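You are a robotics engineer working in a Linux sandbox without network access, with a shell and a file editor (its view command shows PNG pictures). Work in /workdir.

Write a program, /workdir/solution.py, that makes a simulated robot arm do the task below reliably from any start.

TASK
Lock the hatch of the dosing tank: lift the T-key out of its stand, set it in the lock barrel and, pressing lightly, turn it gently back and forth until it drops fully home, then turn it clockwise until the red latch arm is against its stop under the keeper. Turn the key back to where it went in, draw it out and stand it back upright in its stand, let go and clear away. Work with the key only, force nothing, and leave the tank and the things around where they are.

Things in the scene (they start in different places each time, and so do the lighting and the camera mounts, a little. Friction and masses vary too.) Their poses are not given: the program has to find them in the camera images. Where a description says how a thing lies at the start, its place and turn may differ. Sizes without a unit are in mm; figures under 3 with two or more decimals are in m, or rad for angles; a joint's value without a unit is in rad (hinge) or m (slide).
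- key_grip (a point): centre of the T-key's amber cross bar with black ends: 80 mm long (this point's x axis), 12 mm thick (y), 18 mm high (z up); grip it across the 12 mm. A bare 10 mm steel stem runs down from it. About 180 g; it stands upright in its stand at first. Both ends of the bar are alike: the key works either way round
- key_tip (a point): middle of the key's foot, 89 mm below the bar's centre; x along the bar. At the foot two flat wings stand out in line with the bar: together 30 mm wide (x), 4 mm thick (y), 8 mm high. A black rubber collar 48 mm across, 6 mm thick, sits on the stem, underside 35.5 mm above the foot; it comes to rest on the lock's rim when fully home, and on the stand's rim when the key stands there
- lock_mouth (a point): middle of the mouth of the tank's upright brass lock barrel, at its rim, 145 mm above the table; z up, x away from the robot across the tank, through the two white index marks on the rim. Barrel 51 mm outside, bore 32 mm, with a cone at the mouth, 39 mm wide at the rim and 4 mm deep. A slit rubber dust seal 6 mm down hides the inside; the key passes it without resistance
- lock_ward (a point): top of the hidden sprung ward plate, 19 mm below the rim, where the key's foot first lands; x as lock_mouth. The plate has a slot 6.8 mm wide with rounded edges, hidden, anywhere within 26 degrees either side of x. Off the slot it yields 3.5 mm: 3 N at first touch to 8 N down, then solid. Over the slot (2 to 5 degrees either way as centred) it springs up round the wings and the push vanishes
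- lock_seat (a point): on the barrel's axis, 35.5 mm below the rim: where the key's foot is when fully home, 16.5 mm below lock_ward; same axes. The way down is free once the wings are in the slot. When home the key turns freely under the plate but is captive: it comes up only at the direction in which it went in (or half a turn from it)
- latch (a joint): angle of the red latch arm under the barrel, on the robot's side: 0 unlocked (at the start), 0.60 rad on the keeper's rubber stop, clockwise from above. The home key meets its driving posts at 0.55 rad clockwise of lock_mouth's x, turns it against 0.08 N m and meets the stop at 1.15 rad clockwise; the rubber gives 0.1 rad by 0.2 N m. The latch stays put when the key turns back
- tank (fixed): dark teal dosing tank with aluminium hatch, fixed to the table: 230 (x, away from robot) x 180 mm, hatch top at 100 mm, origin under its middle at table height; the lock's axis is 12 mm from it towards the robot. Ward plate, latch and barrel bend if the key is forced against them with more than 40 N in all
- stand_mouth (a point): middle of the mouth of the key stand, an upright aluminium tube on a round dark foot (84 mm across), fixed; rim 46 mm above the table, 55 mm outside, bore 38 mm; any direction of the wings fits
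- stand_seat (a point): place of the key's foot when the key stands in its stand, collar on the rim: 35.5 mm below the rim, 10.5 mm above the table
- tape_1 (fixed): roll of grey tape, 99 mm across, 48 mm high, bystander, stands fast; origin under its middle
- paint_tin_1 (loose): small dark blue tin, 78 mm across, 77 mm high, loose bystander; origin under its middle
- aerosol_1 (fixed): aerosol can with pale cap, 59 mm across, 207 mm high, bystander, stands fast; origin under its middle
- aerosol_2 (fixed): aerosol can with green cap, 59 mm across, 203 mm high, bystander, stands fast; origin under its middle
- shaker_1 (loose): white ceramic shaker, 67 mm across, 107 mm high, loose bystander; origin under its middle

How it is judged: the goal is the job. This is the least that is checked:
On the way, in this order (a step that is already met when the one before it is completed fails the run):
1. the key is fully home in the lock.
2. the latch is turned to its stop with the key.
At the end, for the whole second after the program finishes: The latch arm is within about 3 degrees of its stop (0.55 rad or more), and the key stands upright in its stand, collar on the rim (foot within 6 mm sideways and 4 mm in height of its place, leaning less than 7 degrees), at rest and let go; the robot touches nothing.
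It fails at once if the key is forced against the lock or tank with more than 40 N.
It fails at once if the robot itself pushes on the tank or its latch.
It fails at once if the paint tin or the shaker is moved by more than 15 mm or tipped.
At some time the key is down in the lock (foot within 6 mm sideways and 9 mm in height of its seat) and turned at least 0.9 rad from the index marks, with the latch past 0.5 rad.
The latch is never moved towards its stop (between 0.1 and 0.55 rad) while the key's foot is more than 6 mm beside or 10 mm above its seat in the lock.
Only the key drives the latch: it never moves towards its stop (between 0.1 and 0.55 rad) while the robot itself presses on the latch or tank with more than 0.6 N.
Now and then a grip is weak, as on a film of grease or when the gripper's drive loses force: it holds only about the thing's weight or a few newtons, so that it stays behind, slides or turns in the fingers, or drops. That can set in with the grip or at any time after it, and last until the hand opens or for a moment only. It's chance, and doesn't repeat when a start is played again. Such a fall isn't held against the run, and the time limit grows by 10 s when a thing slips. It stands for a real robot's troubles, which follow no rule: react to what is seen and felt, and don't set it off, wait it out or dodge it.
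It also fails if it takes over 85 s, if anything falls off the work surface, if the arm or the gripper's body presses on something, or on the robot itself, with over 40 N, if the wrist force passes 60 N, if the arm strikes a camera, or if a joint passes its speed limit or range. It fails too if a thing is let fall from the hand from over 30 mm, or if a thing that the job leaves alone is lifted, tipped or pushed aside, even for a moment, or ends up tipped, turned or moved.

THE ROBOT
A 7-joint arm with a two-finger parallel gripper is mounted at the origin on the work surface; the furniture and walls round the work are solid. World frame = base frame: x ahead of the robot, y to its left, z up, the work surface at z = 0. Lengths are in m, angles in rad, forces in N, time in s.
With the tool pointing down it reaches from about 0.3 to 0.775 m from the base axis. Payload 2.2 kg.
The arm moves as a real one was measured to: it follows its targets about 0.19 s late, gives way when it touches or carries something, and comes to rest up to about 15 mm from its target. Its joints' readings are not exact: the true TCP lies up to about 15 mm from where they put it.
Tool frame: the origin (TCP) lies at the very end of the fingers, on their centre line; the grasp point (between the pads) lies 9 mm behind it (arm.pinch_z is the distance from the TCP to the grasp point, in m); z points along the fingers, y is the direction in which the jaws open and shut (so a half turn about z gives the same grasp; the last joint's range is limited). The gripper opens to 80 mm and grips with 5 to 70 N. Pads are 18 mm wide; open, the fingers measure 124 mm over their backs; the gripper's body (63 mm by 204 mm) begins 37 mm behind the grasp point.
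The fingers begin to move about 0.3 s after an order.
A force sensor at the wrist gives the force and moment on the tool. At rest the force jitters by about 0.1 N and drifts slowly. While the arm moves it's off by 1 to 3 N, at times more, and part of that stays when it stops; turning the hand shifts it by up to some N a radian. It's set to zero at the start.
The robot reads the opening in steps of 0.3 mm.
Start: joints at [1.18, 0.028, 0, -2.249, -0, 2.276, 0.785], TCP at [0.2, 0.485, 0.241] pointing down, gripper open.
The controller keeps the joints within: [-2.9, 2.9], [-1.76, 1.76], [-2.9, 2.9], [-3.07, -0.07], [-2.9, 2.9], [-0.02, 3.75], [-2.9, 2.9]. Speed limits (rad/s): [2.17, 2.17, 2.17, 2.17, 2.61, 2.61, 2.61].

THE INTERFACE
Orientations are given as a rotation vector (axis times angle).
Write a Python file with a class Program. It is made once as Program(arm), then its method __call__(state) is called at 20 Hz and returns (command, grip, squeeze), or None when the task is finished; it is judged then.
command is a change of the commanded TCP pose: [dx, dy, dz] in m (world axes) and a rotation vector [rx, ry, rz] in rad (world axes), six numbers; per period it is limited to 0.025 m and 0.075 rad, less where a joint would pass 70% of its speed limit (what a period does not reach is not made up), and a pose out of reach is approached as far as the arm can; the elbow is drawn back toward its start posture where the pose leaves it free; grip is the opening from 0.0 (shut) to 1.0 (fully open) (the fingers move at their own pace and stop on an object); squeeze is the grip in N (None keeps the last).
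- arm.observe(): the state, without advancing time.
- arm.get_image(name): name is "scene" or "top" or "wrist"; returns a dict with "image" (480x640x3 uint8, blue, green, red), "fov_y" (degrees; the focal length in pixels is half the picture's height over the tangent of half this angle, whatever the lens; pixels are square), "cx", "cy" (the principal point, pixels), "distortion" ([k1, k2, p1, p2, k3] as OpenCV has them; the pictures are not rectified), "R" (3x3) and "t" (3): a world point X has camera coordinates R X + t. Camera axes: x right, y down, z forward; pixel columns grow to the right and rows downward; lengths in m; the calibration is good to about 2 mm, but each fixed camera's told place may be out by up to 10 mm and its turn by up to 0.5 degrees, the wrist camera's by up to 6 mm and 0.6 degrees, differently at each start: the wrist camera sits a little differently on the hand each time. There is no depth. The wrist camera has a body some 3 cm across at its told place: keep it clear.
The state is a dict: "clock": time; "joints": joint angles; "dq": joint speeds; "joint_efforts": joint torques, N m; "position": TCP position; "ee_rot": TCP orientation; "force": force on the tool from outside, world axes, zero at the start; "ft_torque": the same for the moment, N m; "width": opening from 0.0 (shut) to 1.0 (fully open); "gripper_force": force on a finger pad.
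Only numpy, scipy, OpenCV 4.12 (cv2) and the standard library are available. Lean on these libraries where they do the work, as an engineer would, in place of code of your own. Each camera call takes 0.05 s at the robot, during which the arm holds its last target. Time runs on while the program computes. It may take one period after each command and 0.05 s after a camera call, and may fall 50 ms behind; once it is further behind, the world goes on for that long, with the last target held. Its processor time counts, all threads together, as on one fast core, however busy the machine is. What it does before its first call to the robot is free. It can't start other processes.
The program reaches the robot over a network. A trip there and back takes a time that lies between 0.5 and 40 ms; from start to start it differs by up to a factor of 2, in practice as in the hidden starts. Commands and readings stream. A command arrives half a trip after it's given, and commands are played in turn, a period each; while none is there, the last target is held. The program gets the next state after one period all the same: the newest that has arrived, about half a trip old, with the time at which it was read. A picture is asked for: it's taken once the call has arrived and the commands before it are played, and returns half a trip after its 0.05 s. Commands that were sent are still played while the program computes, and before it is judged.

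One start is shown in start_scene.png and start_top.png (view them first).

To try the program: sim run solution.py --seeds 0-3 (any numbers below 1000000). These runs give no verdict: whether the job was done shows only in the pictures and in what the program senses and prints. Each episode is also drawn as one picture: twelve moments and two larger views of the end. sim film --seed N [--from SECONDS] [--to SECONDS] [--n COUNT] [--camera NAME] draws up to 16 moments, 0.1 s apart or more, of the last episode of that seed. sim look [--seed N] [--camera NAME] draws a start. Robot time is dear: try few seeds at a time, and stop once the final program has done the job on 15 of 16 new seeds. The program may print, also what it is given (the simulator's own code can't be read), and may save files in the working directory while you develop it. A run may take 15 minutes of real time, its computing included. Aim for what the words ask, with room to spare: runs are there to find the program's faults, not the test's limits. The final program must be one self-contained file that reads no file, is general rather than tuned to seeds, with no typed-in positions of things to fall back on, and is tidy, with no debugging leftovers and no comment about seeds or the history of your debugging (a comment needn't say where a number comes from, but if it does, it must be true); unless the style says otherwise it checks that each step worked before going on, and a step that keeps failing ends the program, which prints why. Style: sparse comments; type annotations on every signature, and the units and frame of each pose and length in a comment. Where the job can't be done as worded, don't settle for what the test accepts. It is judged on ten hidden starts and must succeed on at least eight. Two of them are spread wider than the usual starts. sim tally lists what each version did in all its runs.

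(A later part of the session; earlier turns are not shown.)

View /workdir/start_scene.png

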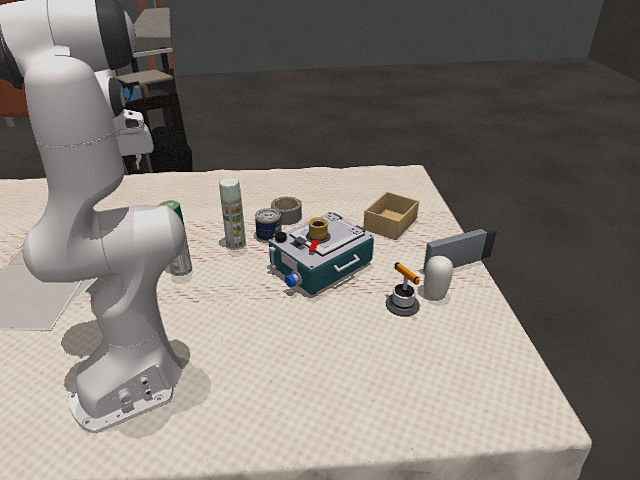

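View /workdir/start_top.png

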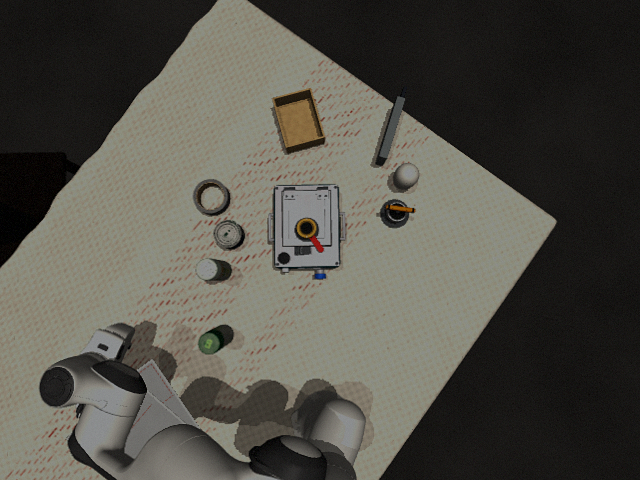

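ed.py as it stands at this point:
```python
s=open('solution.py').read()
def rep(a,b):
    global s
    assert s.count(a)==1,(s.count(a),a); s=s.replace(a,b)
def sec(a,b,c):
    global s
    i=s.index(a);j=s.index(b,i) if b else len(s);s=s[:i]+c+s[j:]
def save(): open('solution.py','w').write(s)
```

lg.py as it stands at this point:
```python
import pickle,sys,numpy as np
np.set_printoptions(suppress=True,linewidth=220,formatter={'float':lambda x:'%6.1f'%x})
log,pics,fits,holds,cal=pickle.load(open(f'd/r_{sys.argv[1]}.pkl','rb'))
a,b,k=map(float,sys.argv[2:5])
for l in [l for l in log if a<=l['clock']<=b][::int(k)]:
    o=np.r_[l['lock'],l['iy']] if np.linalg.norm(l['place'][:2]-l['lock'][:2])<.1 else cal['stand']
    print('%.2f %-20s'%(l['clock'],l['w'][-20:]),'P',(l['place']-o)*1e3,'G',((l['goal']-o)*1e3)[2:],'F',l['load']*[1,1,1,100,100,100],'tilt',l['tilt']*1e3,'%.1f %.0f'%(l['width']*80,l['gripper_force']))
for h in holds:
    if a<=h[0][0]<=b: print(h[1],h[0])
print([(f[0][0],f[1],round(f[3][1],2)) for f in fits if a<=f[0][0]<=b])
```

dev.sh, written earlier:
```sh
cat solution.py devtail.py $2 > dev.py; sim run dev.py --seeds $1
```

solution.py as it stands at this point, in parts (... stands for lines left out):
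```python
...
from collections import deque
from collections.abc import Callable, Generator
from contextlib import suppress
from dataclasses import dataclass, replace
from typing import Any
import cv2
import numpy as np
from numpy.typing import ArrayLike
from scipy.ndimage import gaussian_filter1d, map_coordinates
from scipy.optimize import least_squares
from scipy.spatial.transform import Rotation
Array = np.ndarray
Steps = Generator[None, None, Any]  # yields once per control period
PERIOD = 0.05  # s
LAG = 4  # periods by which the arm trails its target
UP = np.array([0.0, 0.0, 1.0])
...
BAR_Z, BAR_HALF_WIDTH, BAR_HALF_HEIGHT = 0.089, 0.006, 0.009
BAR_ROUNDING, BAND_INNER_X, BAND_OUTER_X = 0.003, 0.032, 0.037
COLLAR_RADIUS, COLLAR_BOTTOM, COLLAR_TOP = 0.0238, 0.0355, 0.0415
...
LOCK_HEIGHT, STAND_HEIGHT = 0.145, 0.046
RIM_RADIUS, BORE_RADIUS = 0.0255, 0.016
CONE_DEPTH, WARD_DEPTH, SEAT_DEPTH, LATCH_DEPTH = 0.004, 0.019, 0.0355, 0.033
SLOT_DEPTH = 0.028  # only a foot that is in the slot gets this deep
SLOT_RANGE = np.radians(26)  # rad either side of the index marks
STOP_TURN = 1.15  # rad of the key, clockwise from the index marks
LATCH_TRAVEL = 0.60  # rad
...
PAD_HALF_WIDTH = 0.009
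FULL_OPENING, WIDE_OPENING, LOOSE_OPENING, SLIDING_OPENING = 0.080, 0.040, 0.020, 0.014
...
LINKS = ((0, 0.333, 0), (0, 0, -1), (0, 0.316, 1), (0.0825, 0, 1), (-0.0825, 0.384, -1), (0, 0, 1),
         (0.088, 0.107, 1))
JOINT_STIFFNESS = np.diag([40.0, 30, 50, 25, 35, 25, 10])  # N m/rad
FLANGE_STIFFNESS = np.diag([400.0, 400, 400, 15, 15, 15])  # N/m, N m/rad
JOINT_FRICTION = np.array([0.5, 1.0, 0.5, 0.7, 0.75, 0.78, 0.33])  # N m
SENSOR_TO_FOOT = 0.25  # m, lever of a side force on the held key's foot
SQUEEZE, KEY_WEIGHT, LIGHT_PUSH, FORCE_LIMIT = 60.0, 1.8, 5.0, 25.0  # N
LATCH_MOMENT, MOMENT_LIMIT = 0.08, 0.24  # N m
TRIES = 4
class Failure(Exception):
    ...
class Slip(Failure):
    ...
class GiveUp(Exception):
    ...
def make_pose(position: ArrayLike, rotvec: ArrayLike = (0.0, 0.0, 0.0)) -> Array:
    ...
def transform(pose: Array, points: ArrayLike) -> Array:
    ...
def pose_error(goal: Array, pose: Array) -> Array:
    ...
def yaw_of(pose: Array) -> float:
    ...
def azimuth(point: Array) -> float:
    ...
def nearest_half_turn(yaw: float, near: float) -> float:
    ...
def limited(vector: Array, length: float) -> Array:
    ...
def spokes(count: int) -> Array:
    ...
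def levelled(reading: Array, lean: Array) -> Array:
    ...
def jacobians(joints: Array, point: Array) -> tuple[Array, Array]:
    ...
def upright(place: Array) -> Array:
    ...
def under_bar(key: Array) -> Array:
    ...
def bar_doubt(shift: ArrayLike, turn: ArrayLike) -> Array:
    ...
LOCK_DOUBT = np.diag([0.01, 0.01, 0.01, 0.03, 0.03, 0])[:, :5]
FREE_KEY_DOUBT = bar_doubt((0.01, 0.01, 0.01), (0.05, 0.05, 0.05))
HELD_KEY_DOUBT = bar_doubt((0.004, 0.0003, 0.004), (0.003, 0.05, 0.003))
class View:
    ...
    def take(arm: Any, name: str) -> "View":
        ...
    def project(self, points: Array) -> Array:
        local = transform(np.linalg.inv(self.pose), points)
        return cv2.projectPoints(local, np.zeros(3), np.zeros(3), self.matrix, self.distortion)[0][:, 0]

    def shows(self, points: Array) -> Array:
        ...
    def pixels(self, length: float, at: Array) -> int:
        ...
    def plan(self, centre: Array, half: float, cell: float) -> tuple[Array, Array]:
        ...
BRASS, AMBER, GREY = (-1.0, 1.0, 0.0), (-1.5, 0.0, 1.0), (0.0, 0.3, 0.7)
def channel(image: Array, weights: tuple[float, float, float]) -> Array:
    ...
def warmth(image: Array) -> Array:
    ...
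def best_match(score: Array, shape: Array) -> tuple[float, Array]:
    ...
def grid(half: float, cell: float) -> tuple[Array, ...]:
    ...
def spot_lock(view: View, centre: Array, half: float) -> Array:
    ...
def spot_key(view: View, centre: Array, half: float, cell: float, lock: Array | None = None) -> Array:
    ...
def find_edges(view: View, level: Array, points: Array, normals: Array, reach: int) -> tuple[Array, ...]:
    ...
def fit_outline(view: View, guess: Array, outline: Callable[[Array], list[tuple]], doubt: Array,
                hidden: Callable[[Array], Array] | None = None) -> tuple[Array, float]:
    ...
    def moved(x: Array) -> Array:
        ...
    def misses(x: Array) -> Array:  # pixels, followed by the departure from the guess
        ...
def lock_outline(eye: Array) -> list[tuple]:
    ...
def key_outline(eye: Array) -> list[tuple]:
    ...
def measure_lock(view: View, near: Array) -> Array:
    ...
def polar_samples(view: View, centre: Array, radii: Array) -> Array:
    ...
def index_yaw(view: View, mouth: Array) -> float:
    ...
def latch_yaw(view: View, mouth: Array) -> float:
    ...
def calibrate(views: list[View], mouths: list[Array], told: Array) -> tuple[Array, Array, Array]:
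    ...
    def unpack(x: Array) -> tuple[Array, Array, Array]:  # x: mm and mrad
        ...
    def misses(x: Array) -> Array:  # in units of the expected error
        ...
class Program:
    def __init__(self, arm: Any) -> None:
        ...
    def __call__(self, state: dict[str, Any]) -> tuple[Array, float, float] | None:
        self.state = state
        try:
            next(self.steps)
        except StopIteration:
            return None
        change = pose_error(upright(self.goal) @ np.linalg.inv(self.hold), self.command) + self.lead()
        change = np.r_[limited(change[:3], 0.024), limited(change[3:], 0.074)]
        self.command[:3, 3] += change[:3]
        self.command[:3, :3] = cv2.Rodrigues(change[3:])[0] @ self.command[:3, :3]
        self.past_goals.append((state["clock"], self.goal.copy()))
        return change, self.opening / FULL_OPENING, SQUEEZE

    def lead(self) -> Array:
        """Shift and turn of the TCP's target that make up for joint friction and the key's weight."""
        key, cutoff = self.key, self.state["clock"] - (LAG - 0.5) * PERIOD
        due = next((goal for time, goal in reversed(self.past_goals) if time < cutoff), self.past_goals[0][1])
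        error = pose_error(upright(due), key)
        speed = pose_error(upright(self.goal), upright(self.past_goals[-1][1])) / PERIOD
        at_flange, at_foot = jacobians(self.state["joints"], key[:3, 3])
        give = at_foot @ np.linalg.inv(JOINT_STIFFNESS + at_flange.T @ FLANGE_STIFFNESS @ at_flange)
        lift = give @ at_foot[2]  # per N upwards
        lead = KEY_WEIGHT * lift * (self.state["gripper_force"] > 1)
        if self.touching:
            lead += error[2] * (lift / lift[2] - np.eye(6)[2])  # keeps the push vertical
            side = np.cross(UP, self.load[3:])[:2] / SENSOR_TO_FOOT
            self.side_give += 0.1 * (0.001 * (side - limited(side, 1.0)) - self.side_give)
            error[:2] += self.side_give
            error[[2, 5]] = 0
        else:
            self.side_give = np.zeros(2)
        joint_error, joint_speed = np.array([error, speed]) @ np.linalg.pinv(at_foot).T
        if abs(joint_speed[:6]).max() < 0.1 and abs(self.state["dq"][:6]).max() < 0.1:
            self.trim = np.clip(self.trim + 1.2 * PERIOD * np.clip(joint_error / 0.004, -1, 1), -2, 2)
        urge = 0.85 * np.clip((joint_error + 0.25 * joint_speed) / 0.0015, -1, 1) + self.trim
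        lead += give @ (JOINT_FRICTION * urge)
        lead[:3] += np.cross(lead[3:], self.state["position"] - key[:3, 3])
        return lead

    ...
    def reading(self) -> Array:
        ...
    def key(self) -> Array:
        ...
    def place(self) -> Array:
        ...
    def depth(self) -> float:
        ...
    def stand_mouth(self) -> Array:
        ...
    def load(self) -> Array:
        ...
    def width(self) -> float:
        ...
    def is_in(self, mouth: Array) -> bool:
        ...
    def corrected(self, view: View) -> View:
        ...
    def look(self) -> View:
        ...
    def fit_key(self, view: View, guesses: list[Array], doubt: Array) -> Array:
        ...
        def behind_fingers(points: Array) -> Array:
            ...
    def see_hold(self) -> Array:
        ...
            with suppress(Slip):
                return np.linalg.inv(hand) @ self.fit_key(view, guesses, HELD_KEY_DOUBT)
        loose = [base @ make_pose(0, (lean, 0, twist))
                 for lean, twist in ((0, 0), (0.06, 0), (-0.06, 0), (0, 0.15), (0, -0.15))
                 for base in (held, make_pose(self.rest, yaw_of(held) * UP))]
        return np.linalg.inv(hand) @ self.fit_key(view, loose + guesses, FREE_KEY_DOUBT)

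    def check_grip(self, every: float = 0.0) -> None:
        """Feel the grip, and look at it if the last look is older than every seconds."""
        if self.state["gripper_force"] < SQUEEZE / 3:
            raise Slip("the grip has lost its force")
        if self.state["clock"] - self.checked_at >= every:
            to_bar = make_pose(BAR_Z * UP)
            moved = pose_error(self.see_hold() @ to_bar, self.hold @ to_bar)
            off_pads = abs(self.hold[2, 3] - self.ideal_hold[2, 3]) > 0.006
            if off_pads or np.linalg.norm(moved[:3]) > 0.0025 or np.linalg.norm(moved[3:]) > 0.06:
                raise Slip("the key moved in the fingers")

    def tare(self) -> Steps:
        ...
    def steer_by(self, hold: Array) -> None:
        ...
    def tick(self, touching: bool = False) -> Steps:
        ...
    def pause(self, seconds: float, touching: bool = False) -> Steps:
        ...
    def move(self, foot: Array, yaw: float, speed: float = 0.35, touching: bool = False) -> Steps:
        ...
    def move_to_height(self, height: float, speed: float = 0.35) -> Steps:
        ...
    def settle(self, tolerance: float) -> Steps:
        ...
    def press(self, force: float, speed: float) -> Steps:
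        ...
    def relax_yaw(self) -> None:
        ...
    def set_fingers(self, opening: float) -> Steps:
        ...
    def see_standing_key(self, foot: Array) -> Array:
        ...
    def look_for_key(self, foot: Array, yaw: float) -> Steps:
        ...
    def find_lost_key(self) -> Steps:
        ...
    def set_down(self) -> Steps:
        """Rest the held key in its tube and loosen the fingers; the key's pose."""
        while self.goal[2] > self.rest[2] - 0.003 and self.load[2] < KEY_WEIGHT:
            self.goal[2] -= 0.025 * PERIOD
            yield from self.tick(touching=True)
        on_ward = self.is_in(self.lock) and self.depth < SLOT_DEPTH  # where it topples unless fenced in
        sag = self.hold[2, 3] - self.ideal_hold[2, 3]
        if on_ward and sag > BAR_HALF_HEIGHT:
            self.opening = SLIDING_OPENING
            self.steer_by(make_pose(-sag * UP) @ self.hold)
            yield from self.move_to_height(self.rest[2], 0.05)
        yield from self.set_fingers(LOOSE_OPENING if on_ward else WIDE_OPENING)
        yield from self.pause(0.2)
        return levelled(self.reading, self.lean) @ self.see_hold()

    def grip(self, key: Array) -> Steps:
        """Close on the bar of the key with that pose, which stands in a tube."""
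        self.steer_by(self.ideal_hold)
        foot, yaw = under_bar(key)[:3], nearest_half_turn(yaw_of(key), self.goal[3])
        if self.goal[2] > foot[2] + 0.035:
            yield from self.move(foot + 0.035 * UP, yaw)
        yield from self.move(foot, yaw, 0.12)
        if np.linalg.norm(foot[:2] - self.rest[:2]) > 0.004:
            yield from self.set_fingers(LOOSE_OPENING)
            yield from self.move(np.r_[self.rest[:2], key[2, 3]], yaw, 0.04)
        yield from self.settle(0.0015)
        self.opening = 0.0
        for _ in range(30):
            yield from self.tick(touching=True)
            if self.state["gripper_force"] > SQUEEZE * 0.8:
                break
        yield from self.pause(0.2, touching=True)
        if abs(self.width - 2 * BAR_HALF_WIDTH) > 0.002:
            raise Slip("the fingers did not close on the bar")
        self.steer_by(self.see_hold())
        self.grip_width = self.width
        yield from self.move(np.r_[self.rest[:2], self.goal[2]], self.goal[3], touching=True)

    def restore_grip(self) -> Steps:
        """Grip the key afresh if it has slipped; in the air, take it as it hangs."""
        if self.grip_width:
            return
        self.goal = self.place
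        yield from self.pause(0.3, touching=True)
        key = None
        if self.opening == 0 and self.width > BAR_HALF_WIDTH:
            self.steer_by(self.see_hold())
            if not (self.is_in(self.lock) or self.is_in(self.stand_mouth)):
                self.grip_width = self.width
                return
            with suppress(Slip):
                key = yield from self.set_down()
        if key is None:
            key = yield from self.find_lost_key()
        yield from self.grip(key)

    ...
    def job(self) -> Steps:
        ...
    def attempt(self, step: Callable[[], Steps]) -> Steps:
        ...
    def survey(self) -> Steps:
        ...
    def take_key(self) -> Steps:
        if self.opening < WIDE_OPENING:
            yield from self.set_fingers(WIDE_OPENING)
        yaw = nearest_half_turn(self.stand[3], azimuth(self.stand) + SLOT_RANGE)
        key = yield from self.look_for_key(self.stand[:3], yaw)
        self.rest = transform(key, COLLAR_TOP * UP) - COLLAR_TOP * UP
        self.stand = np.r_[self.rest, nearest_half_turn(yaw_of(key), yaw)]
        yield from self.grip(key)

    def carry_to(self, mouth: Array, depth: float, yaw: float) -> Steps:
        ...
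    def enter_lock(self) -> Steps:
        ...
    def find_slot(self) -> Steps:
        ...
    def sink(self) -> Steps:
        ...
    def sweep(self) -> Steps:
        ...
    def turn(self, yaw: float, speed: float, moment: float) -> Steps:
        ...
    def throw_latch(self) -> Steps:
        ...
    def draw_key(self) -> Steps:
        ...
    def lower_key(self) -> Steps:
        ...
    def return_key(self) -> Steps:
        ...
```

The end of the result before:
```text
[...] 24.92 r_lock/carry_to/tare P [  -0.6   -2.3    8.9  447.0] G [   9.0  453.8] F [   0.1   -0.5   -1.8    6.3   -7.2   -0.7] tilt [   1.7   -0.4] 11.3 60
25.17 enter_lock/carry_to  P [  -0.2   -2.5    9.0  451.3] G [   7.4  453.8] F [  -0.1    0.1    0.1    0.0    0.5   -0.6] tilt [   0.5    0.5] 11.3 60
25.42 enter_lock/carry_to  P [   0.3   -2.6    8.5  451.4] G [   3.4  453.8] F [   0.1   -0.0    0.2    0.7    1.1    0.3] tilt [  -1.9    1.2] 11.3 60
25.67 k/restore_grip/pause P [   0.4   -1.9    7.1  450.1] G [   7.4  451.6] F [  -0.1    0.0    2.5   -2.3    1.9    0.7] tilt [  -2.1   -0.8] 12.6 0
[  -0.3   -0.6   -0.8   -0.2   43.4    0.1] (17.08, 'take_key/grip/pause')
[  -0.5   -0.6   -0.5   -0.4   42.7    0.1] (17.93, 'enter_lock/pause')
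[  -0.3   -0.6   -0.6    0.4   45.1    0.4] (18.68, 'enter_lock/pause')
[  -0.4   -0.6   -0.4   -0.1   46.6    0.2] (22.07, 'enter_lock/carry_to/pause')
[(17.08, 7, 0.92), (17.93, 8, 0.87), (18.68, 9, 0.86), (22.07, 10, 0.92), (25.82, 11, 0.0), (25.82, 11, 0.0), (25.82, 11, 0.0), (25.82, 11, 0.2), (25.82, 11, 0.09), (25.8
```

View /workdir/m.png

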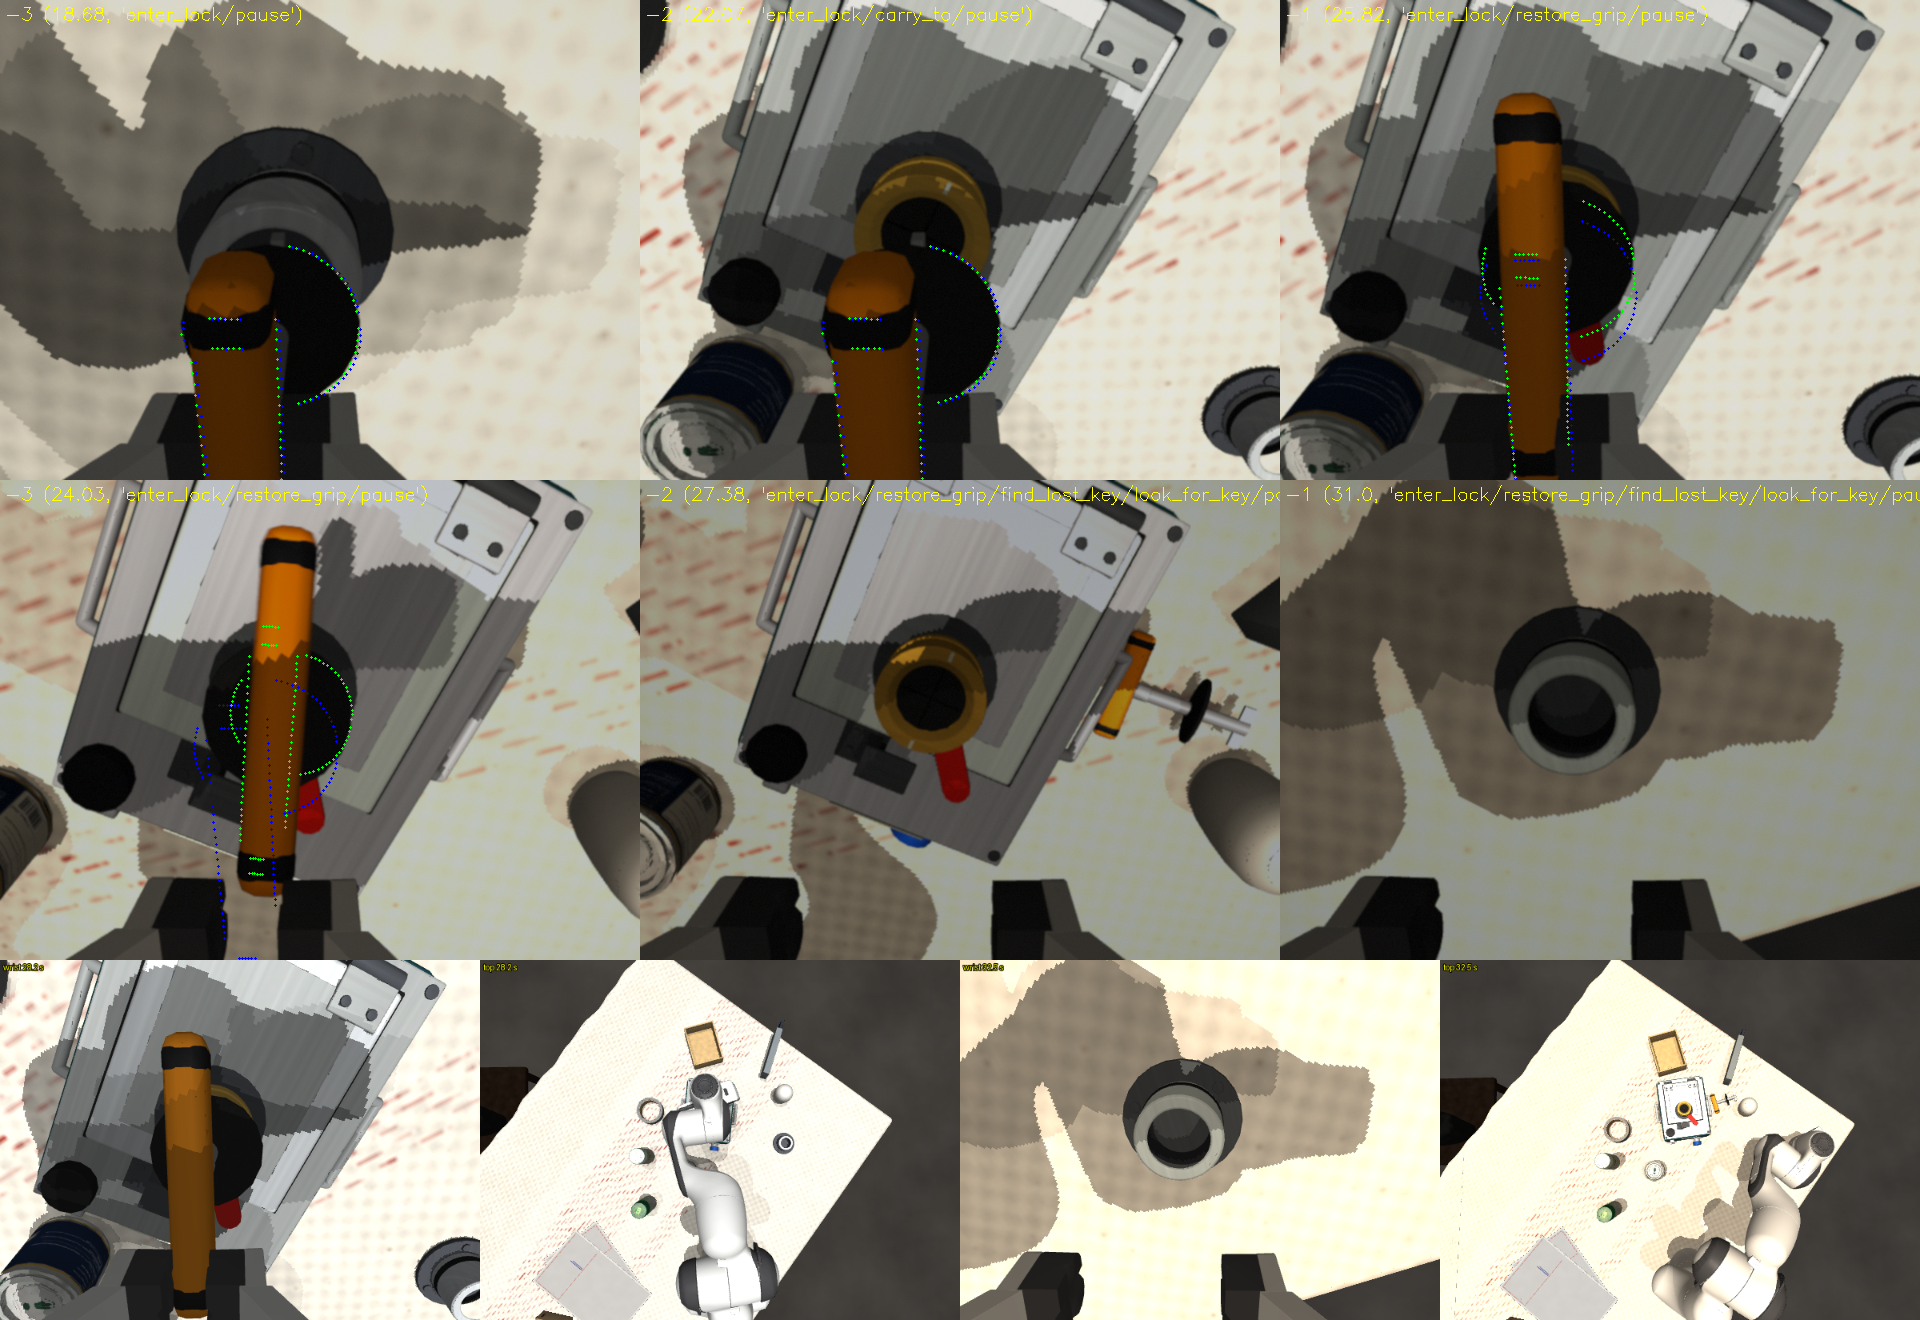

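```bash
cd /workdir; python3 - <<'E'
import pickle,numpy as np
np.set_printoptions(precision=2,suppress=True,linewidth=200)
for n,a,b in((8546,21.5,25.5),(1912,21.5,26),(3264,26,29)):
  log=pickle.load(open(f'd/r_{n}.pkl','rb'))[0];print(n)
  for l in [l for l in log if a<l['clock']<b][::4]:
    print('%.1f'%l['clock'],(l['place']-l['goal'])[:2]*1e3,l['tilt']*1e3,l['joints'][::2]*1e3,'trim',l['trim'],l['joint_efforts'][::2])
E
```

```text
8546
21.5 [-13.22 -20.03] [-1.29 -9.32] [-129.1   180.19  -82.28  513.74] trim [ 2.   -0.59 -1.94 -0.4  -2.   -0.09  1.98] [-0.8   0.23 -0.23  0.31]
21.7 [-4.36 -1.59] [ -0.57 -11.6 ] [-97.01 180.77 -83.32 563.76] trim [ 2.   -0.59 -1.94 -0.4  -2.   -0.09  1.98] [-0.4  -0.11 -0.24  0.32]
21.9 [-1.51  0.41] [ -0.06 -11.7 ] [-88.4  175.39 -83.76 573.67] trim [ 2.   -0.35 -1.95 -0.16 -2.   -0.3   2.  ] [ 0.52  0.39 -0.23  0.34]
22.1 [-1.77 -2.63] [  2.09 -10.85] [-79.99 161.85 -84.14 573.71] trim [ 2.   -0.11 -1.85  0.04 -2.   -0.14  2.  ] [ 1.21  1.04 -0.11  0.31]
22.4 [-0.53 -1.57] [ 2.96 -9.53] [-64.82 148.64 -84.15 573.7 ] trim [ 2.   -0.1  -1.73  0.13 -2.   -0.1   2.  ] [ 0.8   0.57 -0.07  0.33]
22.6 [-0.49 -1.7 ] [ 3.93 -8.14] [-55.29 139.16 -84.15 573.71] trim [ 2.   -0.15 -1.63  0.04 -2.    0.06  2.  ] [ 0.85  0.6  -0.04  0.33]
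22.8 [ 0.98 -1.84] [ 1.9  -7.82] [-45.18 128.41 -84.15 573.7 ] trim [ 2.   -0.13 -1.52 -0.2  -2.    0.3   2.  ] [ 0.89  0.65 -0.02  0.34]
23.0 [ 1.91 -1.68] [-0.53 -7.81] [-35.56 118.5  -84.15 573.7 ] trim [ 2.   -0.29 -1.42 -0.44 -2.    0.45  2.  ] [0.9  0.66 0.03 0.34]
23.2 [ 1.66 -1.68] [-1.77 -6.56] [-26.99 110.09 -84.15 573.7 ] trim [ 2.   -0.53 -1.31 -0.6  -2.    0.23  2.  ] [0.89 0.58 0.15 0.3 ]
23.4 [ 1.5  -1.67] [-1.81 -5.  ] [-18.74 102.21 -84.16 573.7 ] trim [ 2.   -0.77 -1.19 -0.71 -2.   -0.01  2.  ] [0.83 0.5  0.26 0.24]
23.6 [ 0.93 -1.92] [-2.21 -3.46] [-11.77  95.24 -84.15 573.7 ] trim [ 2.   -0.93 -1.08 -0.72 -2.   -0.25  1.97] [ 0.87  0.48  0.31 -0.  ]
23.8 [ 0.02 -2.25] [-0.32 -1.72] [ -5.6   89.09 -84.15 573.7 ] trim [ 2.   -0.93 -0.95 -0.67 -2.   -0.38  1.88] [ 0.87  0.42  0.39 -0.23]
24.0 [-0.52 -2.47] [ 1.35 -0.37] [  0.33  83.16 -84.14 573.7 ] trim [ 2.   -0.87 -0.82 -0.62 -2.   -0.31  1.75] [ 0.85  0.38  0.46 -0.33]
24.2 [-0.52 -2.77] [1.36 0.66] [  5.84  77.36 -84.15 572.58] trim [ 2.   -0.82 -0.68 -0.58 -2.   -0.21  1.59] [ 0.87  0.38  0.68 -0.36]
24.4 [-0.51 -2.95] [1.38 1.36] [ 10.    73.04 -84.15 570.21] trim [ 2.   -0.77 -0.53 -0.52 -1.97 -0.12  1.5 ] [ 0.88  0.33  1.27 -0.34]
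24.6 [-0.55 -2.78] [1.53 0.95] [ 13.72  69.33 -82.8  569.34] trim [ 2.   -0.72 -0.39 -0.47 -1.92 -0.04  1.49] [ 0.92  0.32  1.53 -0.22]
24.8 [-0.65 -2.11] [ 1.9 -1. ] [ 18.51  64.69 -79.18 569.35] trim [ 2.   -0.67 -0.27 -0.42 -2.    0.07  1.43] [ 0.91  0.25  0.89 -0.28]
25.0 [-0.41 -2.34] [1.12 0.08] [ 25.11  57.91 -79.17 567.82] trim [ 2.   -0.63 -0.15 -0.38 -2.    0.15  1.35] [ 0.82  0.23  0.59 -0.36]
25.2 [-0.2  -2.56] [0.48 0.62] [ 28.88  53.86 -79.17 564.82] trim [ 2.   -0.59 -0.04 -0.32 -1.99  0.16  1.53] [ 0.93  0.24  1.09 -0.09]
25.4 [ 0.34 -2.58] [-1.85  1.16] [ 33.91  48.78 -79.17 564.81] trim [ 2.   -0.54  0.07 -0.24 -1.92  0.09  1.73] [0.86 0.19 1.23 0.24]
1912
21.5 [ -2.19 -10.44] [ -7.98 -11.93] [-297.91  196.03  -76.1   381.03] trim [ 2.   -0.49 -1.76 -0.04 -2.    0.63  1.6 ] [ 0.36  1.2  -0.25 -0.31]
21.7 [-0.26 -4.34] [ -7.9  -12.67] [-281.83  196.03  -77.34  316.1 ] trim [ 2.   -0.32 -1.52  0.2  -2.    0.39  1.36] [ 0.44  0.59 -0.24 -0.31]
21.9 [ 1.57 -0.13] [ -8.24 -13.51] [-271.9   194.27  -77.38  283.57] trim [ 2.   -0.27 -1.38  0.41 -2.    0.15  1.15] [ 0.46  0.12 -0.16 -0.33]
22.1 [ 1.84 -0.04] [ -6.51 -12.47] [-260.21  183.2   -77.38  272.68] trim [ 2.   -0.36 -1.32  0.46 -2.   -0.09  1.35] [ 0.77  0.39 -0.11  0.03]
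22.3 [ 0.9  -0.71] [ -2.88 -10.86] [-247.19  169.39  -77.37  272.69] trim [ 2.   -0.46 -1.24  0.41 -2.   -0.32  1.59] [ 0.81  0.44 -0.04  0.14]
22.6 [-0.1  -0.15] [ -3.12 -12.97] [-231.83  154.8   -77.37  272.69] trim [ 2.   -0.41 -1.17  0.63 -2.   -0.56  1.83] [ 0.82  0.33 -0.14  0.26]
22.8 [-0.44 -0.21] [  1.42 -11.94] [-221.9   145.17  -77.37  272.68] trim [ 2.   -0.39 -1.1   0.59 -2.   -0.43  2.  ] [ 0.7   0.22 -0.16  0.35]
23.0 [-0.86 -0.65] [  5.37 -11.74] [-211.69  134.05  -77.37  273.93] trim [ 2.   -0.26 -1.03  0.35 -2.   -0.19  2.  ] [ 0.77  0.29 -0.23  0.35]
23.2 [ 0.88 -0.63] [  3.27 -12.49] [-201.81  123.64  -77.67  275.21] trim [ 2.   -0.21 -0.99  0.23 -2.   -0.07  2.  ] [ 0.77  0.31 -0.27  0.36]
23.4 [ 1.24 -0.49] [  3.13 -13.01] [-192.62  114.1   -77.99  275.81] trim [ 2.   -0.38 -0.96  0.05 -2.    0.11  2.  ] [ 0.78  0.36 -0.23  0.34]
23.6 [ 1.26 -0.53] [  1.16 -11.99] [-184.52  105.97  -77.98  275.81] trim [ 2.   -0.62 -0.91 -0.19 -2.    0.34  2.  ] [ 0.75  0.26 -0.18  0.33]
23.8 [ 2.06 -0.6 ] [ -2.67 -10.75] [-176.97   98.49  -77.99  275.81] trim [ 2.   -0.86 -0.86 -0.43 -2.    0.35  2.  ] [ 0.76  0.25 -0.11  0.32]
24.0 [ 1.1  -0.64] [-2.4  -9.44] [-169.93   91.55  -77.99  275.81] trim [ 2.   -1.07 -0.8  -0.63 -2.    0.22  2.  ] [ 0.77  0.22 -0.    0.31]
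24.2 [ 0.01 -0.59] [-2.66 -8.07] [-163.26   85.15  -77.99  275.81] trim [ 2.   -1.07 -0.75 -0.61 -2.    0.08  2.  ] [0.73 0.14 0.07 0.3 ]
24.4 [-0.06 -0.75] [-2.73 -7.09] [-157.08   78.92  -77.99  275.81] trim [ 2.   -0.94 -0.69 -0.5  -2.   -0.05  2.  ] [0.75 0.13 0.17 0.29]
24.6 [-0.09 -0.96] [-2.6  -6.21] [-151.33   73.02  -77.99  275.81] trim [ 2.   -0.85 -0.65 -0.34 -2.   -0.27  2.  ] [ 0.64 -0.01  0.17  0.3 ]
24.8 [-0.36 -1.43] [-1.33 -5.53] [-146.26   67.26  -77.98  275.81] trim [ 2.   -0.76 -0.6  -0.19 -2.   -0.45  2.  ] [0.82 0.11 0.2  0.29]
25.0 [-1.45 -1.34] [ 3.9  -5.49] [-141.2    62.3   -77.98  275.81] trim [ 2.   -0.7  -0.54 -0.15 -2.   -0.36  2.  ] [0.76 0.07 0.24 0.29]
25.2 [-2.67 -1.2 ] [ 8.82 -5.51] [-136.32   57.51  -77.98  275.81] trim [ 2.   -0.66 -0.49 -0.21 -2.   -0.12  2.  ] [0.73 0.04 0.22 0.28]
25.4 [-1.78 -1.32] [ 5.61 -5.34] [-132.02   52.81  -77.99  275.81] trim [ 2.   -0.64 -0.45 -0.27 -2.    0.12  2.  ] [0.76 0.05 0.22 0.3 ]
25.6 [ 0.28 -0.92] [-1.23 -5.09] [-127.65   49.03  -77.98  275.81] trim [ 2.   -0.64 -0.41 -0.3  -2.    0.21  2.  ] [ 0.54 -0.19  0.25  0.31]
25.8 [ 0.41 -0.94] [-2.95 -4.82] [-123.84   45.05  -77.98  275.81] trim [ 2.   -0.63 -0.39 -0.26 -2.    0.01  2.  ] [ 0.57 -0.16  0.29  0.31]
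3264
26.1 [ 0.28 -0.68] [-1.96 -7.91] [ 28.91  23.4  -36.57 584.31] trim [ 2.   -0.37 -0.24  0.36 -2.   -0.71  2.  ] [ 0.87 -0.02  0.02  0.31]
26.3 [ 0.29 -0.67] [-1.47 -7.75] [ 29.97  22.4  -36.57 584.31] trim [ 2.   -0.33 -0.23  0.45 -2.   -0.9   2.  ] [ 0.88 -0.02  0.05  0.31]
26.5 [-0.18 -1.02] [ 3.29 -6.79] [ 31.75  20.27 -36.58 592.77] trim [ 2.   -0.34 -0.21  0.44 -2.   -0.88  2.  ] [ 0.68 -0.29  0.16  0.4 ]
26.7 [-0.1  -0.74] [ 5.46 -5.25] [ 35.77  17.01 -36.57 626.06] trim [ 2.   -0.5  -0.18  0.2  -2.   -0.64  2.  ] [ 0.42 -0.51  0.15  0.38]
26.9 [-0.16 -0.55] [ 5.95 -3.65] [ 39.8   13.58 -36.57 664.61] trim [ 2.   -0.68 -0.17 -0.04 -2.   -0.4   2.  ] [ 0.28 -0.66  0.22  0.37]
27.2 [-0.26 -0.65] [ 5.76 -1.65] [ 44.09   9.38 -36.58 718.31] trim [ 2.   -0.87 -0.15 -0.28 -2.   -0.16  2.  ] [ 0.29 -0.66  0.27  0.33]
27.4 [-0.18 -0.74] [ 3.46 -1.  ] [ 45.06   8.28 -36.57 745.47] trim [ 2.   -1.   -0.12 -0.5  -2.    0.08  2.  ] [ 0.27 -0.72  0.96  0.38]
27.6 [-0.1  -0.84] [-0.46 -0.66] [ 45.63   7.37 -36.09 782.07] trim [ 2.   -1.   -0.07 -0.51 -2.    0.15  2.  ] [ 0.32 -0.68  1.39  0.38]
27.8 [-0.16 -0.83] [ 0.28 -3.31] [ 46.23   5.37 -30.65 818.16] trim [ 2.   -0.96 -0.04 -0.45 -2.    0.11  2.  ] [ 0.64 -0.38  1.22  0.36]
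28.0 [-0.13 -2.33] [ 0.93 -1.49] [ 49.52  -0.35 -30.64 857.12] trim [ 2.   -0.93  0.05 -0.43 -2.    0.13  2.  ] [ 0.7  -0.31  0.41  0.35]
28.3 [ 0.22 -2.32] [ 0.73 -0.04] [ 52.23  -2.89 -30.64 905.62] trim [ 2.   -0.95  0.16 -0.46 -2.    0.18  2.  ] [ 0.66 -0.36  1.2   0.4 ]
28.5 [ 0.26 -1.99] [ 1.18 -2.76] [ 52.23  -3.63 -25.76 934.06] trim [ 2.   -1.    0.25 -0.54 -2.    0.23  2.  ] [ 0.85 -0.06  1.48  0.37]
28.7 [ 0.22 -2.22] [ 1.2  -1.93] [ 54.64  -6.43 -25.24 971.85] trim [ 2.   -1.06  0.35 -0.64 -2.    0.36  2.  ] [ 0.7  -0.3   0.37  0.37]
28.9 [ 0.32 -2.14] [-0.64 -0.89] [  57.63   -9.16  -25.24 1011.33] trim [ 2.   -1.07  0.44 -0.64 -2.    0.31  2.  ] [ 0.73 -0.26  0.82  0.35]
```

```bash
cd /workdir; python3 - <<'E'
from ed import *
rep("        change = pose_error(upright(self.goal) @ np.linalg.inv(self.hold), self.command) + self.lead()\n",
"        target = levelled(upright(self.goal) @ np.linalg.inv(self.hold), -self.lean)\n        change = pose_error(target, self.command) + self.lead()\n")
rep("        local = transform(np.linalg.inv(self.pose), points)\n","        if len(points) == 0:\n            return np.empty((0, 2))\n        local = transform(np.linalg.inv(self.pose), points)\n")
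rep('''    def check_grip(''','''    def likely_hold(self) -> Array:
        """The key's pose (tool frame) as seen now or, failing that, as last known."""
        with suppress(Slip):
            return self.see_hold()
        return self.hold

    def check_grip(''')
rep("self.lean) @ self.see_hold()","self.lean) @ self.likely_hold()")
sec("        key = None\n","        yield from self.grip(key)",'''        if self.opening == 0 and self.width > BAR_HALF_WIDTH:
            self.steer_by(self.likely_hold())
            if not (self.is_in(self.lock) or self.is_in(self.stand_mouth)):
                self.grip_width = self.width
                return
            key = yield from self.set_down()
        else:
            key = yield from self.find_lost_key()
''')
rep("        self.steer_by(self.see_hold())\n        yield from self.move(aim","        self.steer_by(self.likely_hold())\n        yield from self.move(aim")
rep("                self.steer_by(self.see_hold())\n                if self.place","                self.steer_by(self.likely_hold())\n                if self.place")
rep("joint_error / 0.004, -1, 1), -2, 2)","joint_error / 0.004, -1, 1), -3, 3)")
save()
E
(cat inj.py; echo "PLAN=[(lambda s,w:w.endswith('lower_key'),0,.5)]") > i4.py
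(cat inj.py; echo "PLAN=[(lambda s,w:w=='enter_lock/pause',.6,.5),(lambda s,w:'sweep' in w,.3,.4)]") > i5.py
sh dev.sh 7 i4.py; sh dev.sh 8 i5.py;  python3 lg.py 8546 13 32 6 | cut -c1-160 | grep -v '^\['
```

```text
seed 7: ran (52.34 s, 0.38 s of it while the program computed)
  peaks (forces smoothed over 0.04 s; joint_speed as a share of its limit): {'wrist_N': 4.52, 'joint_speed': 0.52}
  printed:
       latch 3.683
       latch 3.094
       INJECT 48.2 return_key/lower_key 0.5
    The hatch is locked and the key is back in its stand.
    d/r_8546.pkl mount [ 0.3  1.9  4.4  2.9  2.7 -0.2] lean [0.042 0.004] lock [0.57  0.041 0.143] iy -0.10 stand [ 0.457 -0.254  0.006  0.572]
       slot -0.31 sweeps 0 maxturn 1.182 maxload [3.38 2.04 8.05 0.46 0.84 0.17] dz -1.5 minagree 0.72 end [-0.   0.3 -0.6] [-0.033 -0.026]
       {'survey': 0.1, 'take_key': 10.1, 'enter_lock': 17.5, 'find_slot': 25.7, 'throw_latch': 33.6, 'return_key': 37.3, '': 50.8}
seed 7 drawn, picture: /workdir/pics/film_14_7.png
1 run
seed 8: ran (79.27 s, 3.43 s of it while the program computed)
  peaks (forces smoothed over 0.04 s; joint_speed as a share of its limit): {'wrist_N': 13.54, 'joint_speed': 0.53}
  printed:
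       latch 3.905
       INJECT 19.4 enter_lock/move_to_height/move 0.5
    19.8 s, enter_lock: the bar has left the pads
    24.6 s, enter_lock: the arm does not reach its goal
    33.3 s, enter_lock: the key moved in the fingers
       INJECT 49.8 find_slot/sweep 0.4
    50.1 s, find_slot: the grip has lost its force
       latch 3.32
    The hatch is locked and the key is back in its stand.
    d/r_4738.pkl mount [ 1.7  2.3  4.8  4.5  0.2 -0.2] lean [0.044 0.002] lock [ 0.601 -0.004  0.143] iy 0.11 stand [ 0.425 -0.372  0.005  0.879]
       slot -0.31 sweeps 0 maxturn 1.160 maxload [3.65 2.29 6.55 0.47 1.1  0.18] dz -1.1 minagree 0.00 end [ 2.7  1.2 -0.2] [-0.038 -0.026]
       {'survey': 0.1, 'take_key': 10.3, 'enter_lock': 18.5, 'find_slot': 48.1, 'throw_latch': 60.3, 'return_key': 63.2, '': 77.7}
seed 8 drawn, picture: /workdir/pics/film_15_8.png
1 run
13.02 ey/look_for_key/move P [   2.5    7.6  135.9 -103.0] G [ 134.1  -49.0] F [   0.4   -0.5   -0.1    1.9    1.7    0.8] tilt [  -2.6   10.9] 40.0 0
13.32 /move_to_height/move P [  -0.3    2.7  133.8  -65.8] G [ 127.1  -48.3] F [   0.2   -0.8   -0.1    3.6    1.6   -0.1] tilt [  -0.5   10.1] 40.0 0
13.62 /move_to_height/move P [   2.3    4.3  126.4  -58.7] G [  97.4  -48.3] F [   0.2   -0.1    0.5    5.3   -0.6    0.3] tilt [  -4.0    7.9] 40.0 0
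13.92 y/look_for_key/pause P [   1.0    3.7   96.8  -57.9] G [  94.0  -48.3] F [   0.1   -0.5   -1.0    4.7    1.1   -0.9] tilt [   0.2    7.5] 40.0 0
14.22 take_key/grip/move   P [   1.2    4.4   91.3  -56.4] G [  93.8  -48.2] F [  -0.1   -0.3    0.0    5.0   -0.1   -0.7] tilt [   2.8    5.8] 40.0 0
14.69 take_key/grip/move   P [   1.2    4.2   93.3  -55.2] G [  68.2  -27.2] F [  -0.0   -0.5    0.2    3.1    0.1    0.2] tilt [  -0.2    3.4] 40.0 0
14.99 take_key/grip/move   P [  -0.4    2.9   70.1  -31.6] G [  36.1   -0.9] F [  -0.9   -0.5    0.7    4.8    0.8    0.3] tilt [  -4.6    2.6] 40.0 0
15.29 take_key/grip/move   P [  -4.3    0.2   35.5  -10.5] G [  27.6    0.0] F [   0.4   -0.7   -0.7    3.2    1.1   -0.2] tilt [   4.7    0.8] 40.0 0
15.59 take_key/grip/move   P [  -2.0   -0.5   28.1   -8.5] G [   1.2    0.0] F [  -0.6   -0.4    0.8    4.4   -0.3    0.2] tilt [   0.4    2.0] 40.0 0
15.89 take_key/grip/settle P [  -3.4   -0.2    3.4   -6.3] G [  -0.1    0.0] F [  -0.1   -0.1   -0.5    5.8    1.7    0.2] tilt [   3.3    2.0] 40.0 0
16.19 take_key/grip/settle P [  -2.3   -0.6   -0.1   -6.5] G [  -0.1    0.0] F [   0.1    0.1   -0.3    4.5   -0.1   -0.2] tilt [   3.2    0.8] 40.0 0
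16.49 take_key/grip        P [  -0.8   -1.0    0.5   -6.7] G [  -0.1    0.0] F [   0.1   -0.4   -0.0    5.2    0.2    0.2] tilt [  -1.5   -0.1] 40.0 0
16.79 take_key/grip        P [  -1.1   -1.5    0.5   -6.9] G [  -0.1    0.0] F [  -0.1   -0.2   -0.1    3.7    1.0    0.1] tilt [  -1.5   -0.2] 28.4 0
17.09 take_key/grip/pause  P [  -1.1   -1.5    0.5   -6.9] G [  -0.1    0.0] F [  -0.3   -0.1    0.5   14.7    8.9   -1.0] tilt [  -1.5   -0.2] 11.3 60
17.48 take_key/grip/move   P [  -0.8   -0.1    1.6   -2.7] G [   0.8   -0.4] F [   0.0   -0.7   -1.6    4.6  -12.1   -0.0] tilt [ -30.3  -20.2] 11.3 60
17.78 /move_to_height/move P [   0.5    2.4    3.2   -3.8] G [  10.0   -0.4] F [   0.0    0.1   -2.3   10.9   -9.5    1.0] tilt [  -3.5   -5.4] 11.3 60
18.18 /move_to_height/move P [   0.7   -0.1   10.1   -0.2] G [  11.1   -0.4] F [   0.0   -0.5   -1.9    9.6   -8.4    0.1] tilt [   2.4   -0.1] 11.3 60
18.48 /move_to_height/move P [   0.3   -0.1   12.6    0.5] G [  23.8   -0.4] F [  -0.1   -0.3   -2.3    9.3   -8.4   -0.2] tilt [   3.7    0.2] 11.3 60
18.78 /move_to_height/move P [   0.5   -0.4   24.6   -1.7] G [  24.1   -0.4] F [   0.1   -0.3   -1.6    8.7  -10.4   -0.4] tilt [   2.5    0.8] 11.3 60
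19.18 /move_to_height/move P [  -0.8    0.3   26.5   -2.6] G [  47.6   -0.4] F [   0.2   -0.5   -2.6    8.5   -8.5   -0.5] tilt [   1.3    0.2] 11.3 60
19.48 /move_to_height/move P [   0.1    1.0   47.9   -3.8] G [ 110.6   -0.4] F [  -0.3   -0.2   -3.3   10.4   -8.8    0.3] tilt [   7.5   -2.1] 11.3 60
19.77 /move_to_height/move P [   2.2   -1.0  114.4   -6.2] G [ 157.9   -0.4] F [  -0.2   -1.1   -1.9    7.8  -10.5   -0.1] tilt [   8.0    0.6] 11.3 60
20.07 r_lock/carry_to/move P [   0.2   -0.7  163.7   -4.5] G [ 163.5   -0.8] F [   0.3   -0.2   -0.5    9.6   -6.4   -0.2] tilt [  -2.4    6.0] 11.3 60
20.38 r_lock/carry_to/move P [   0.3    2.5  166.2   -1.2] G [ 163.5  -19.7] F [  -0.2   -0.7   -2.1    5.3   -3.9    1.2] tilt [  -1.9    3.1] 11.3 60
20.68 r_lock/carry_to/move P [  12.4   30.3  163.6  -21.8] G [ 163.5  -74.1] F [  -0.4   -1.7   -1.8   -5.1   -2.3    0.4] tilt [  -1.9   -3.4] 11.3 60
20.98 r_lock/carry_to/move P [  42.8  110.4  163.4  -72.5] G [ 163.5 -144.8] F [   0.3   -0.6   -1.8    7.0   -4.3   -0.4] tilt [  -7.3   -3.8] 11.3 60
21.27 r_lock/carry_to/move P [ -38.3  -88.3   27.5  535.2] G [  25.0  473.1] F [   0.5   -0.2   -2.4   14.6   -6.2   -0.0] tilt [  -7.8   -1.3] 11.3 60
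21.57 r_lock/carry_to/move P [ -13.4  -18.2   26.9  482.1] G [  25.0  454.2] F [   0.3    0.7   -2.4   19.0  -10.1   -1.1] tilt [  -4.9   -6.7] 11.3 60
21.88 /move_to_height/move P [  -2.8    3.1   24.9  460.7] G [  20.3  453.8] F [   0.2    0.1   -1.9   14.0   -9.4   -0.4] tilt [  -1.5   -9.2] 11.3 60
22.18 r_lock/carry_to/move P [  -2.0   -1.4   20.9  453.5] G [  19.9  454.0] F [  -0.1   -0.4   -2.3    4.5   -7.0   -0.4] tilt [   1.0   -6.0] 11.3 60
22.57 r_lock/carry_to/move P [  -0.4   -0.3   19.0  451.5] G [  14.4  453.9] F [  -0.1   -0.4   -1.7    9.0   -6.5   -0.1] tilt [   2.2   -0.7] 11.3 60
22.88 r_lock/carry_to/move P [   1.0   -1.5   14.2  449.8] G [   9.0  453.8] F [   0.0   -0.2   -1.5    6.9   -8.9   -0.2] tilt [   1.5    2.7] 11.3 60
23.18 lock/carry_to/settle P [   2.0   -1.0    8.1  450.9] G [   9.0  453.8] F [   0.0   -0.2   -1.8    9.3   -7.0   -0.1] tilt [  -2.2    1.7] 11.3 60
23.48 lock/carry_to/settle P [   1.8   -1.2    7.7  453.5] G [   9.0  453.8] F [  -0.2   -0.4   -2.1    8.7   -7.9    0.3] tilt [  -2.6    3.3] 11.3 60
23.77 lock/carry_to/settle P [   0.4   -1.1    8.5  454.3] G [   9.0  453.8] F [   0.2   -0.5   -2.0    8.2   -7.7   -0.3] tilt [  -1.8    0.3] 11.3 60
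24.07 enter_lock/carry_to  P [  -0.7   -0.5    9.0  454.0] G [   8.2  453.8] F [   0.3   -0.0   -0.1    0.2   -0.5   -0.5] tilt [   1.1    1.3] 11.3 60
24.38 enter_lock/carry_to  P [  -1.2   -1.5    8.4  451.8] G [   3.4  453.8] F [  -0.1   -0.1    0.4   -1.6   -0.6   -0.3] tilt [   2.4    2.3] 11.3 60
24.68 enter_lock/carry_to  P [  -2.4   -0.2    4.7  450.0] G [  -1.4  453.8] F [  -0.1   -0.0    0.5   -0.4   -1.0    0.5] tilt [   5.4   -0.4] 11.3 60
24.98 enter_lock/carry_to  P [  -0.0   -0.7   -1.3  449.5] G [  -6.2  453.8] F [   0.2    0.1    0.7    0.2   -1.0   -0.2] tilt [   1.5   -0.1] 11.3 60
25.27 enter_lock/carry_to  P [   1.2   -0.2   -6.9  450.7] G [ -11.0  453.8] F [   0.1    0.1    0.4    0.8   -0.3    0.3] tilt [  -3.6   -0.5] 11.3 60
25.57 enter_lock/carry_to  P [   0.2   -0.5  -11.1  450.8] G [ -15.8  453.8] F [  -0.1   -0.1    1.1    0.9   -0.0   -0.6] tilt [  -1.5    0.3] 11.3 60
25.97 find_slot/sink       P [  -0.2   -0.2  -16.0  451.9] G [ -19.6  453.7] F [   0.2    0.1    0.4    4.5   -8.5   -0.5] tilt [   2.2    1.0] 11.3 60
26.27 find_slot/sink       P [   0.2   -0.7  -18.9  451.2] G [ -23.2  453.6] F [  -0.1    0.1    0.2    2.0   -3.2   -0.5] tilt [  -0.1    0.8] 11.3 60
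26.66 find_slot/sink       P [   0.7   -0.4  -20.6  451.0] G [ -25.3  453.0] F [  -0.1   -0.4    3.4  -11.0    9.2   -0.2] tilt [  -3.4    0.2] 11.3 60
27.06 find_slot/sink       P [   0.7   -0.3  -20.6  449.4] G [ -27.6  452.2] F [  -0.1   -0.3    3.1  -11.9    7.9   -0.7] tilt [  -3.2    0.1] 11.3 60
27.45 find_slot/sink       P [   0.4   -0.4  -21.3  449.1] G [ -29.5  451.9] F [   0.1   -0.2    3.9   -9.6   -0.9   -0.1] tilt [  -2.0    0.2] 11.3 60
27.75 find_slot/sweep      P [   0.1   -0.5  -21.6  448.3] G [ -30.5  411.7] F [   0.4   -0.3    4.2   -9.4  -15.7    1.2] tilt [  -0.9    0.1] 11.3 60
28.05 find_slot/sweep      P [  -0.9    0.1  -21.7  404.8] G [ -31.3  351.7] F [   0.2    0.4    4.6    6.2  -13.0   -0.1] tilt [   5.6   -3.6] 11.3 60
28.35 find_slot/sweep      P [  -0.9    0.7  -21.8  345.3] G [ -31.7  291.7] F [   0.7    0.4    4.8    3.5  -11.3    1.0] tilt [   4.9    1.4] 11.3 60
28.74 find_slot/sweep      P [  -0.5    0.8  -21.8  282.4] G [ -32.1  231.7] F [   0.0    0.6    4.5    8.6   -2.5    0.8] tilt [   3.5    0.2] 11.3 60
29.04 find_slot/sweep      P [  -0.2    1.0  -22.3  226.1] G [ -31.9  171.7] F [  -0.1    0.6    5.3   11.0    5.4    0.1] tilt [   1.1   -1.0] 11.3 60
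29.34 find_slot/sweep      P [  -0.2    1.2  -22.3  167.4] G [ -31.4  111.7] F [   0.1    0.5    5.5   17.1   -1.5   -1.0] tilt [   1.1   -0.5] 11.3 60
29.73 find_slot/sweep      P [  -0.2    1.2  -22.3  104.9] G [ -31.1   51.7] F [  -0.2    0.8    5.2   20.1   -4.2   -0.0] tilt [   1.4   -0.0] 11.3 60
30.03 find_slot/sweep      P [  -0.2    1.1  -22.3   50.6] G [ -30.8   -8.3] F [   0.2    1.0    5.3   21.7   -4.9   -0.3] tilt [   1.8   -0.5] 11.3 60
30.33 find_slot/sweep      P [   0.3    0.9  -22.3   -7.4] G [ -30.4  -68.3] F [  -0.7    0.5    5.4   17.1    8.4   -0.2] tilt [   0.0   -0.3] 11.3 60
30.73 find_slot/sweep      P [   0.2    0.4  -22.1  -72.5] G [ -30.6 -128.3] F [  -0.3    1.0    4.9   18.7   -3.5    0.2] tilt [   0.2    0.2] 11.3 60
31.02 find_slot/sweep      P [   0.1    0.1  -22.3 -125.7] G [ -31.0 -188.3] F [  -0.0    0.2    4.8    4.9   -0.2   -0.7] tilt [   0.8   -0.0] 11.3 60
31.32 find_slot/sweep      P [   0.5   -1.5  -23.9 -186.3] G [ -30.3 -248.3] F [  -0.4   -0.3    6.0   -5.3   19.4   -1.0] tilt [  -3.4    0.8] 11.3 60
31.73 find_slot/sweep      P [   0.5   -0.8  -23.6 -260.2] G [ -30.5 -308.3] F [   0.6    0.0    3.8   -1.4  -14.3   -6.1] tilt [  -2.2   -0.5] 11.3 60
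```

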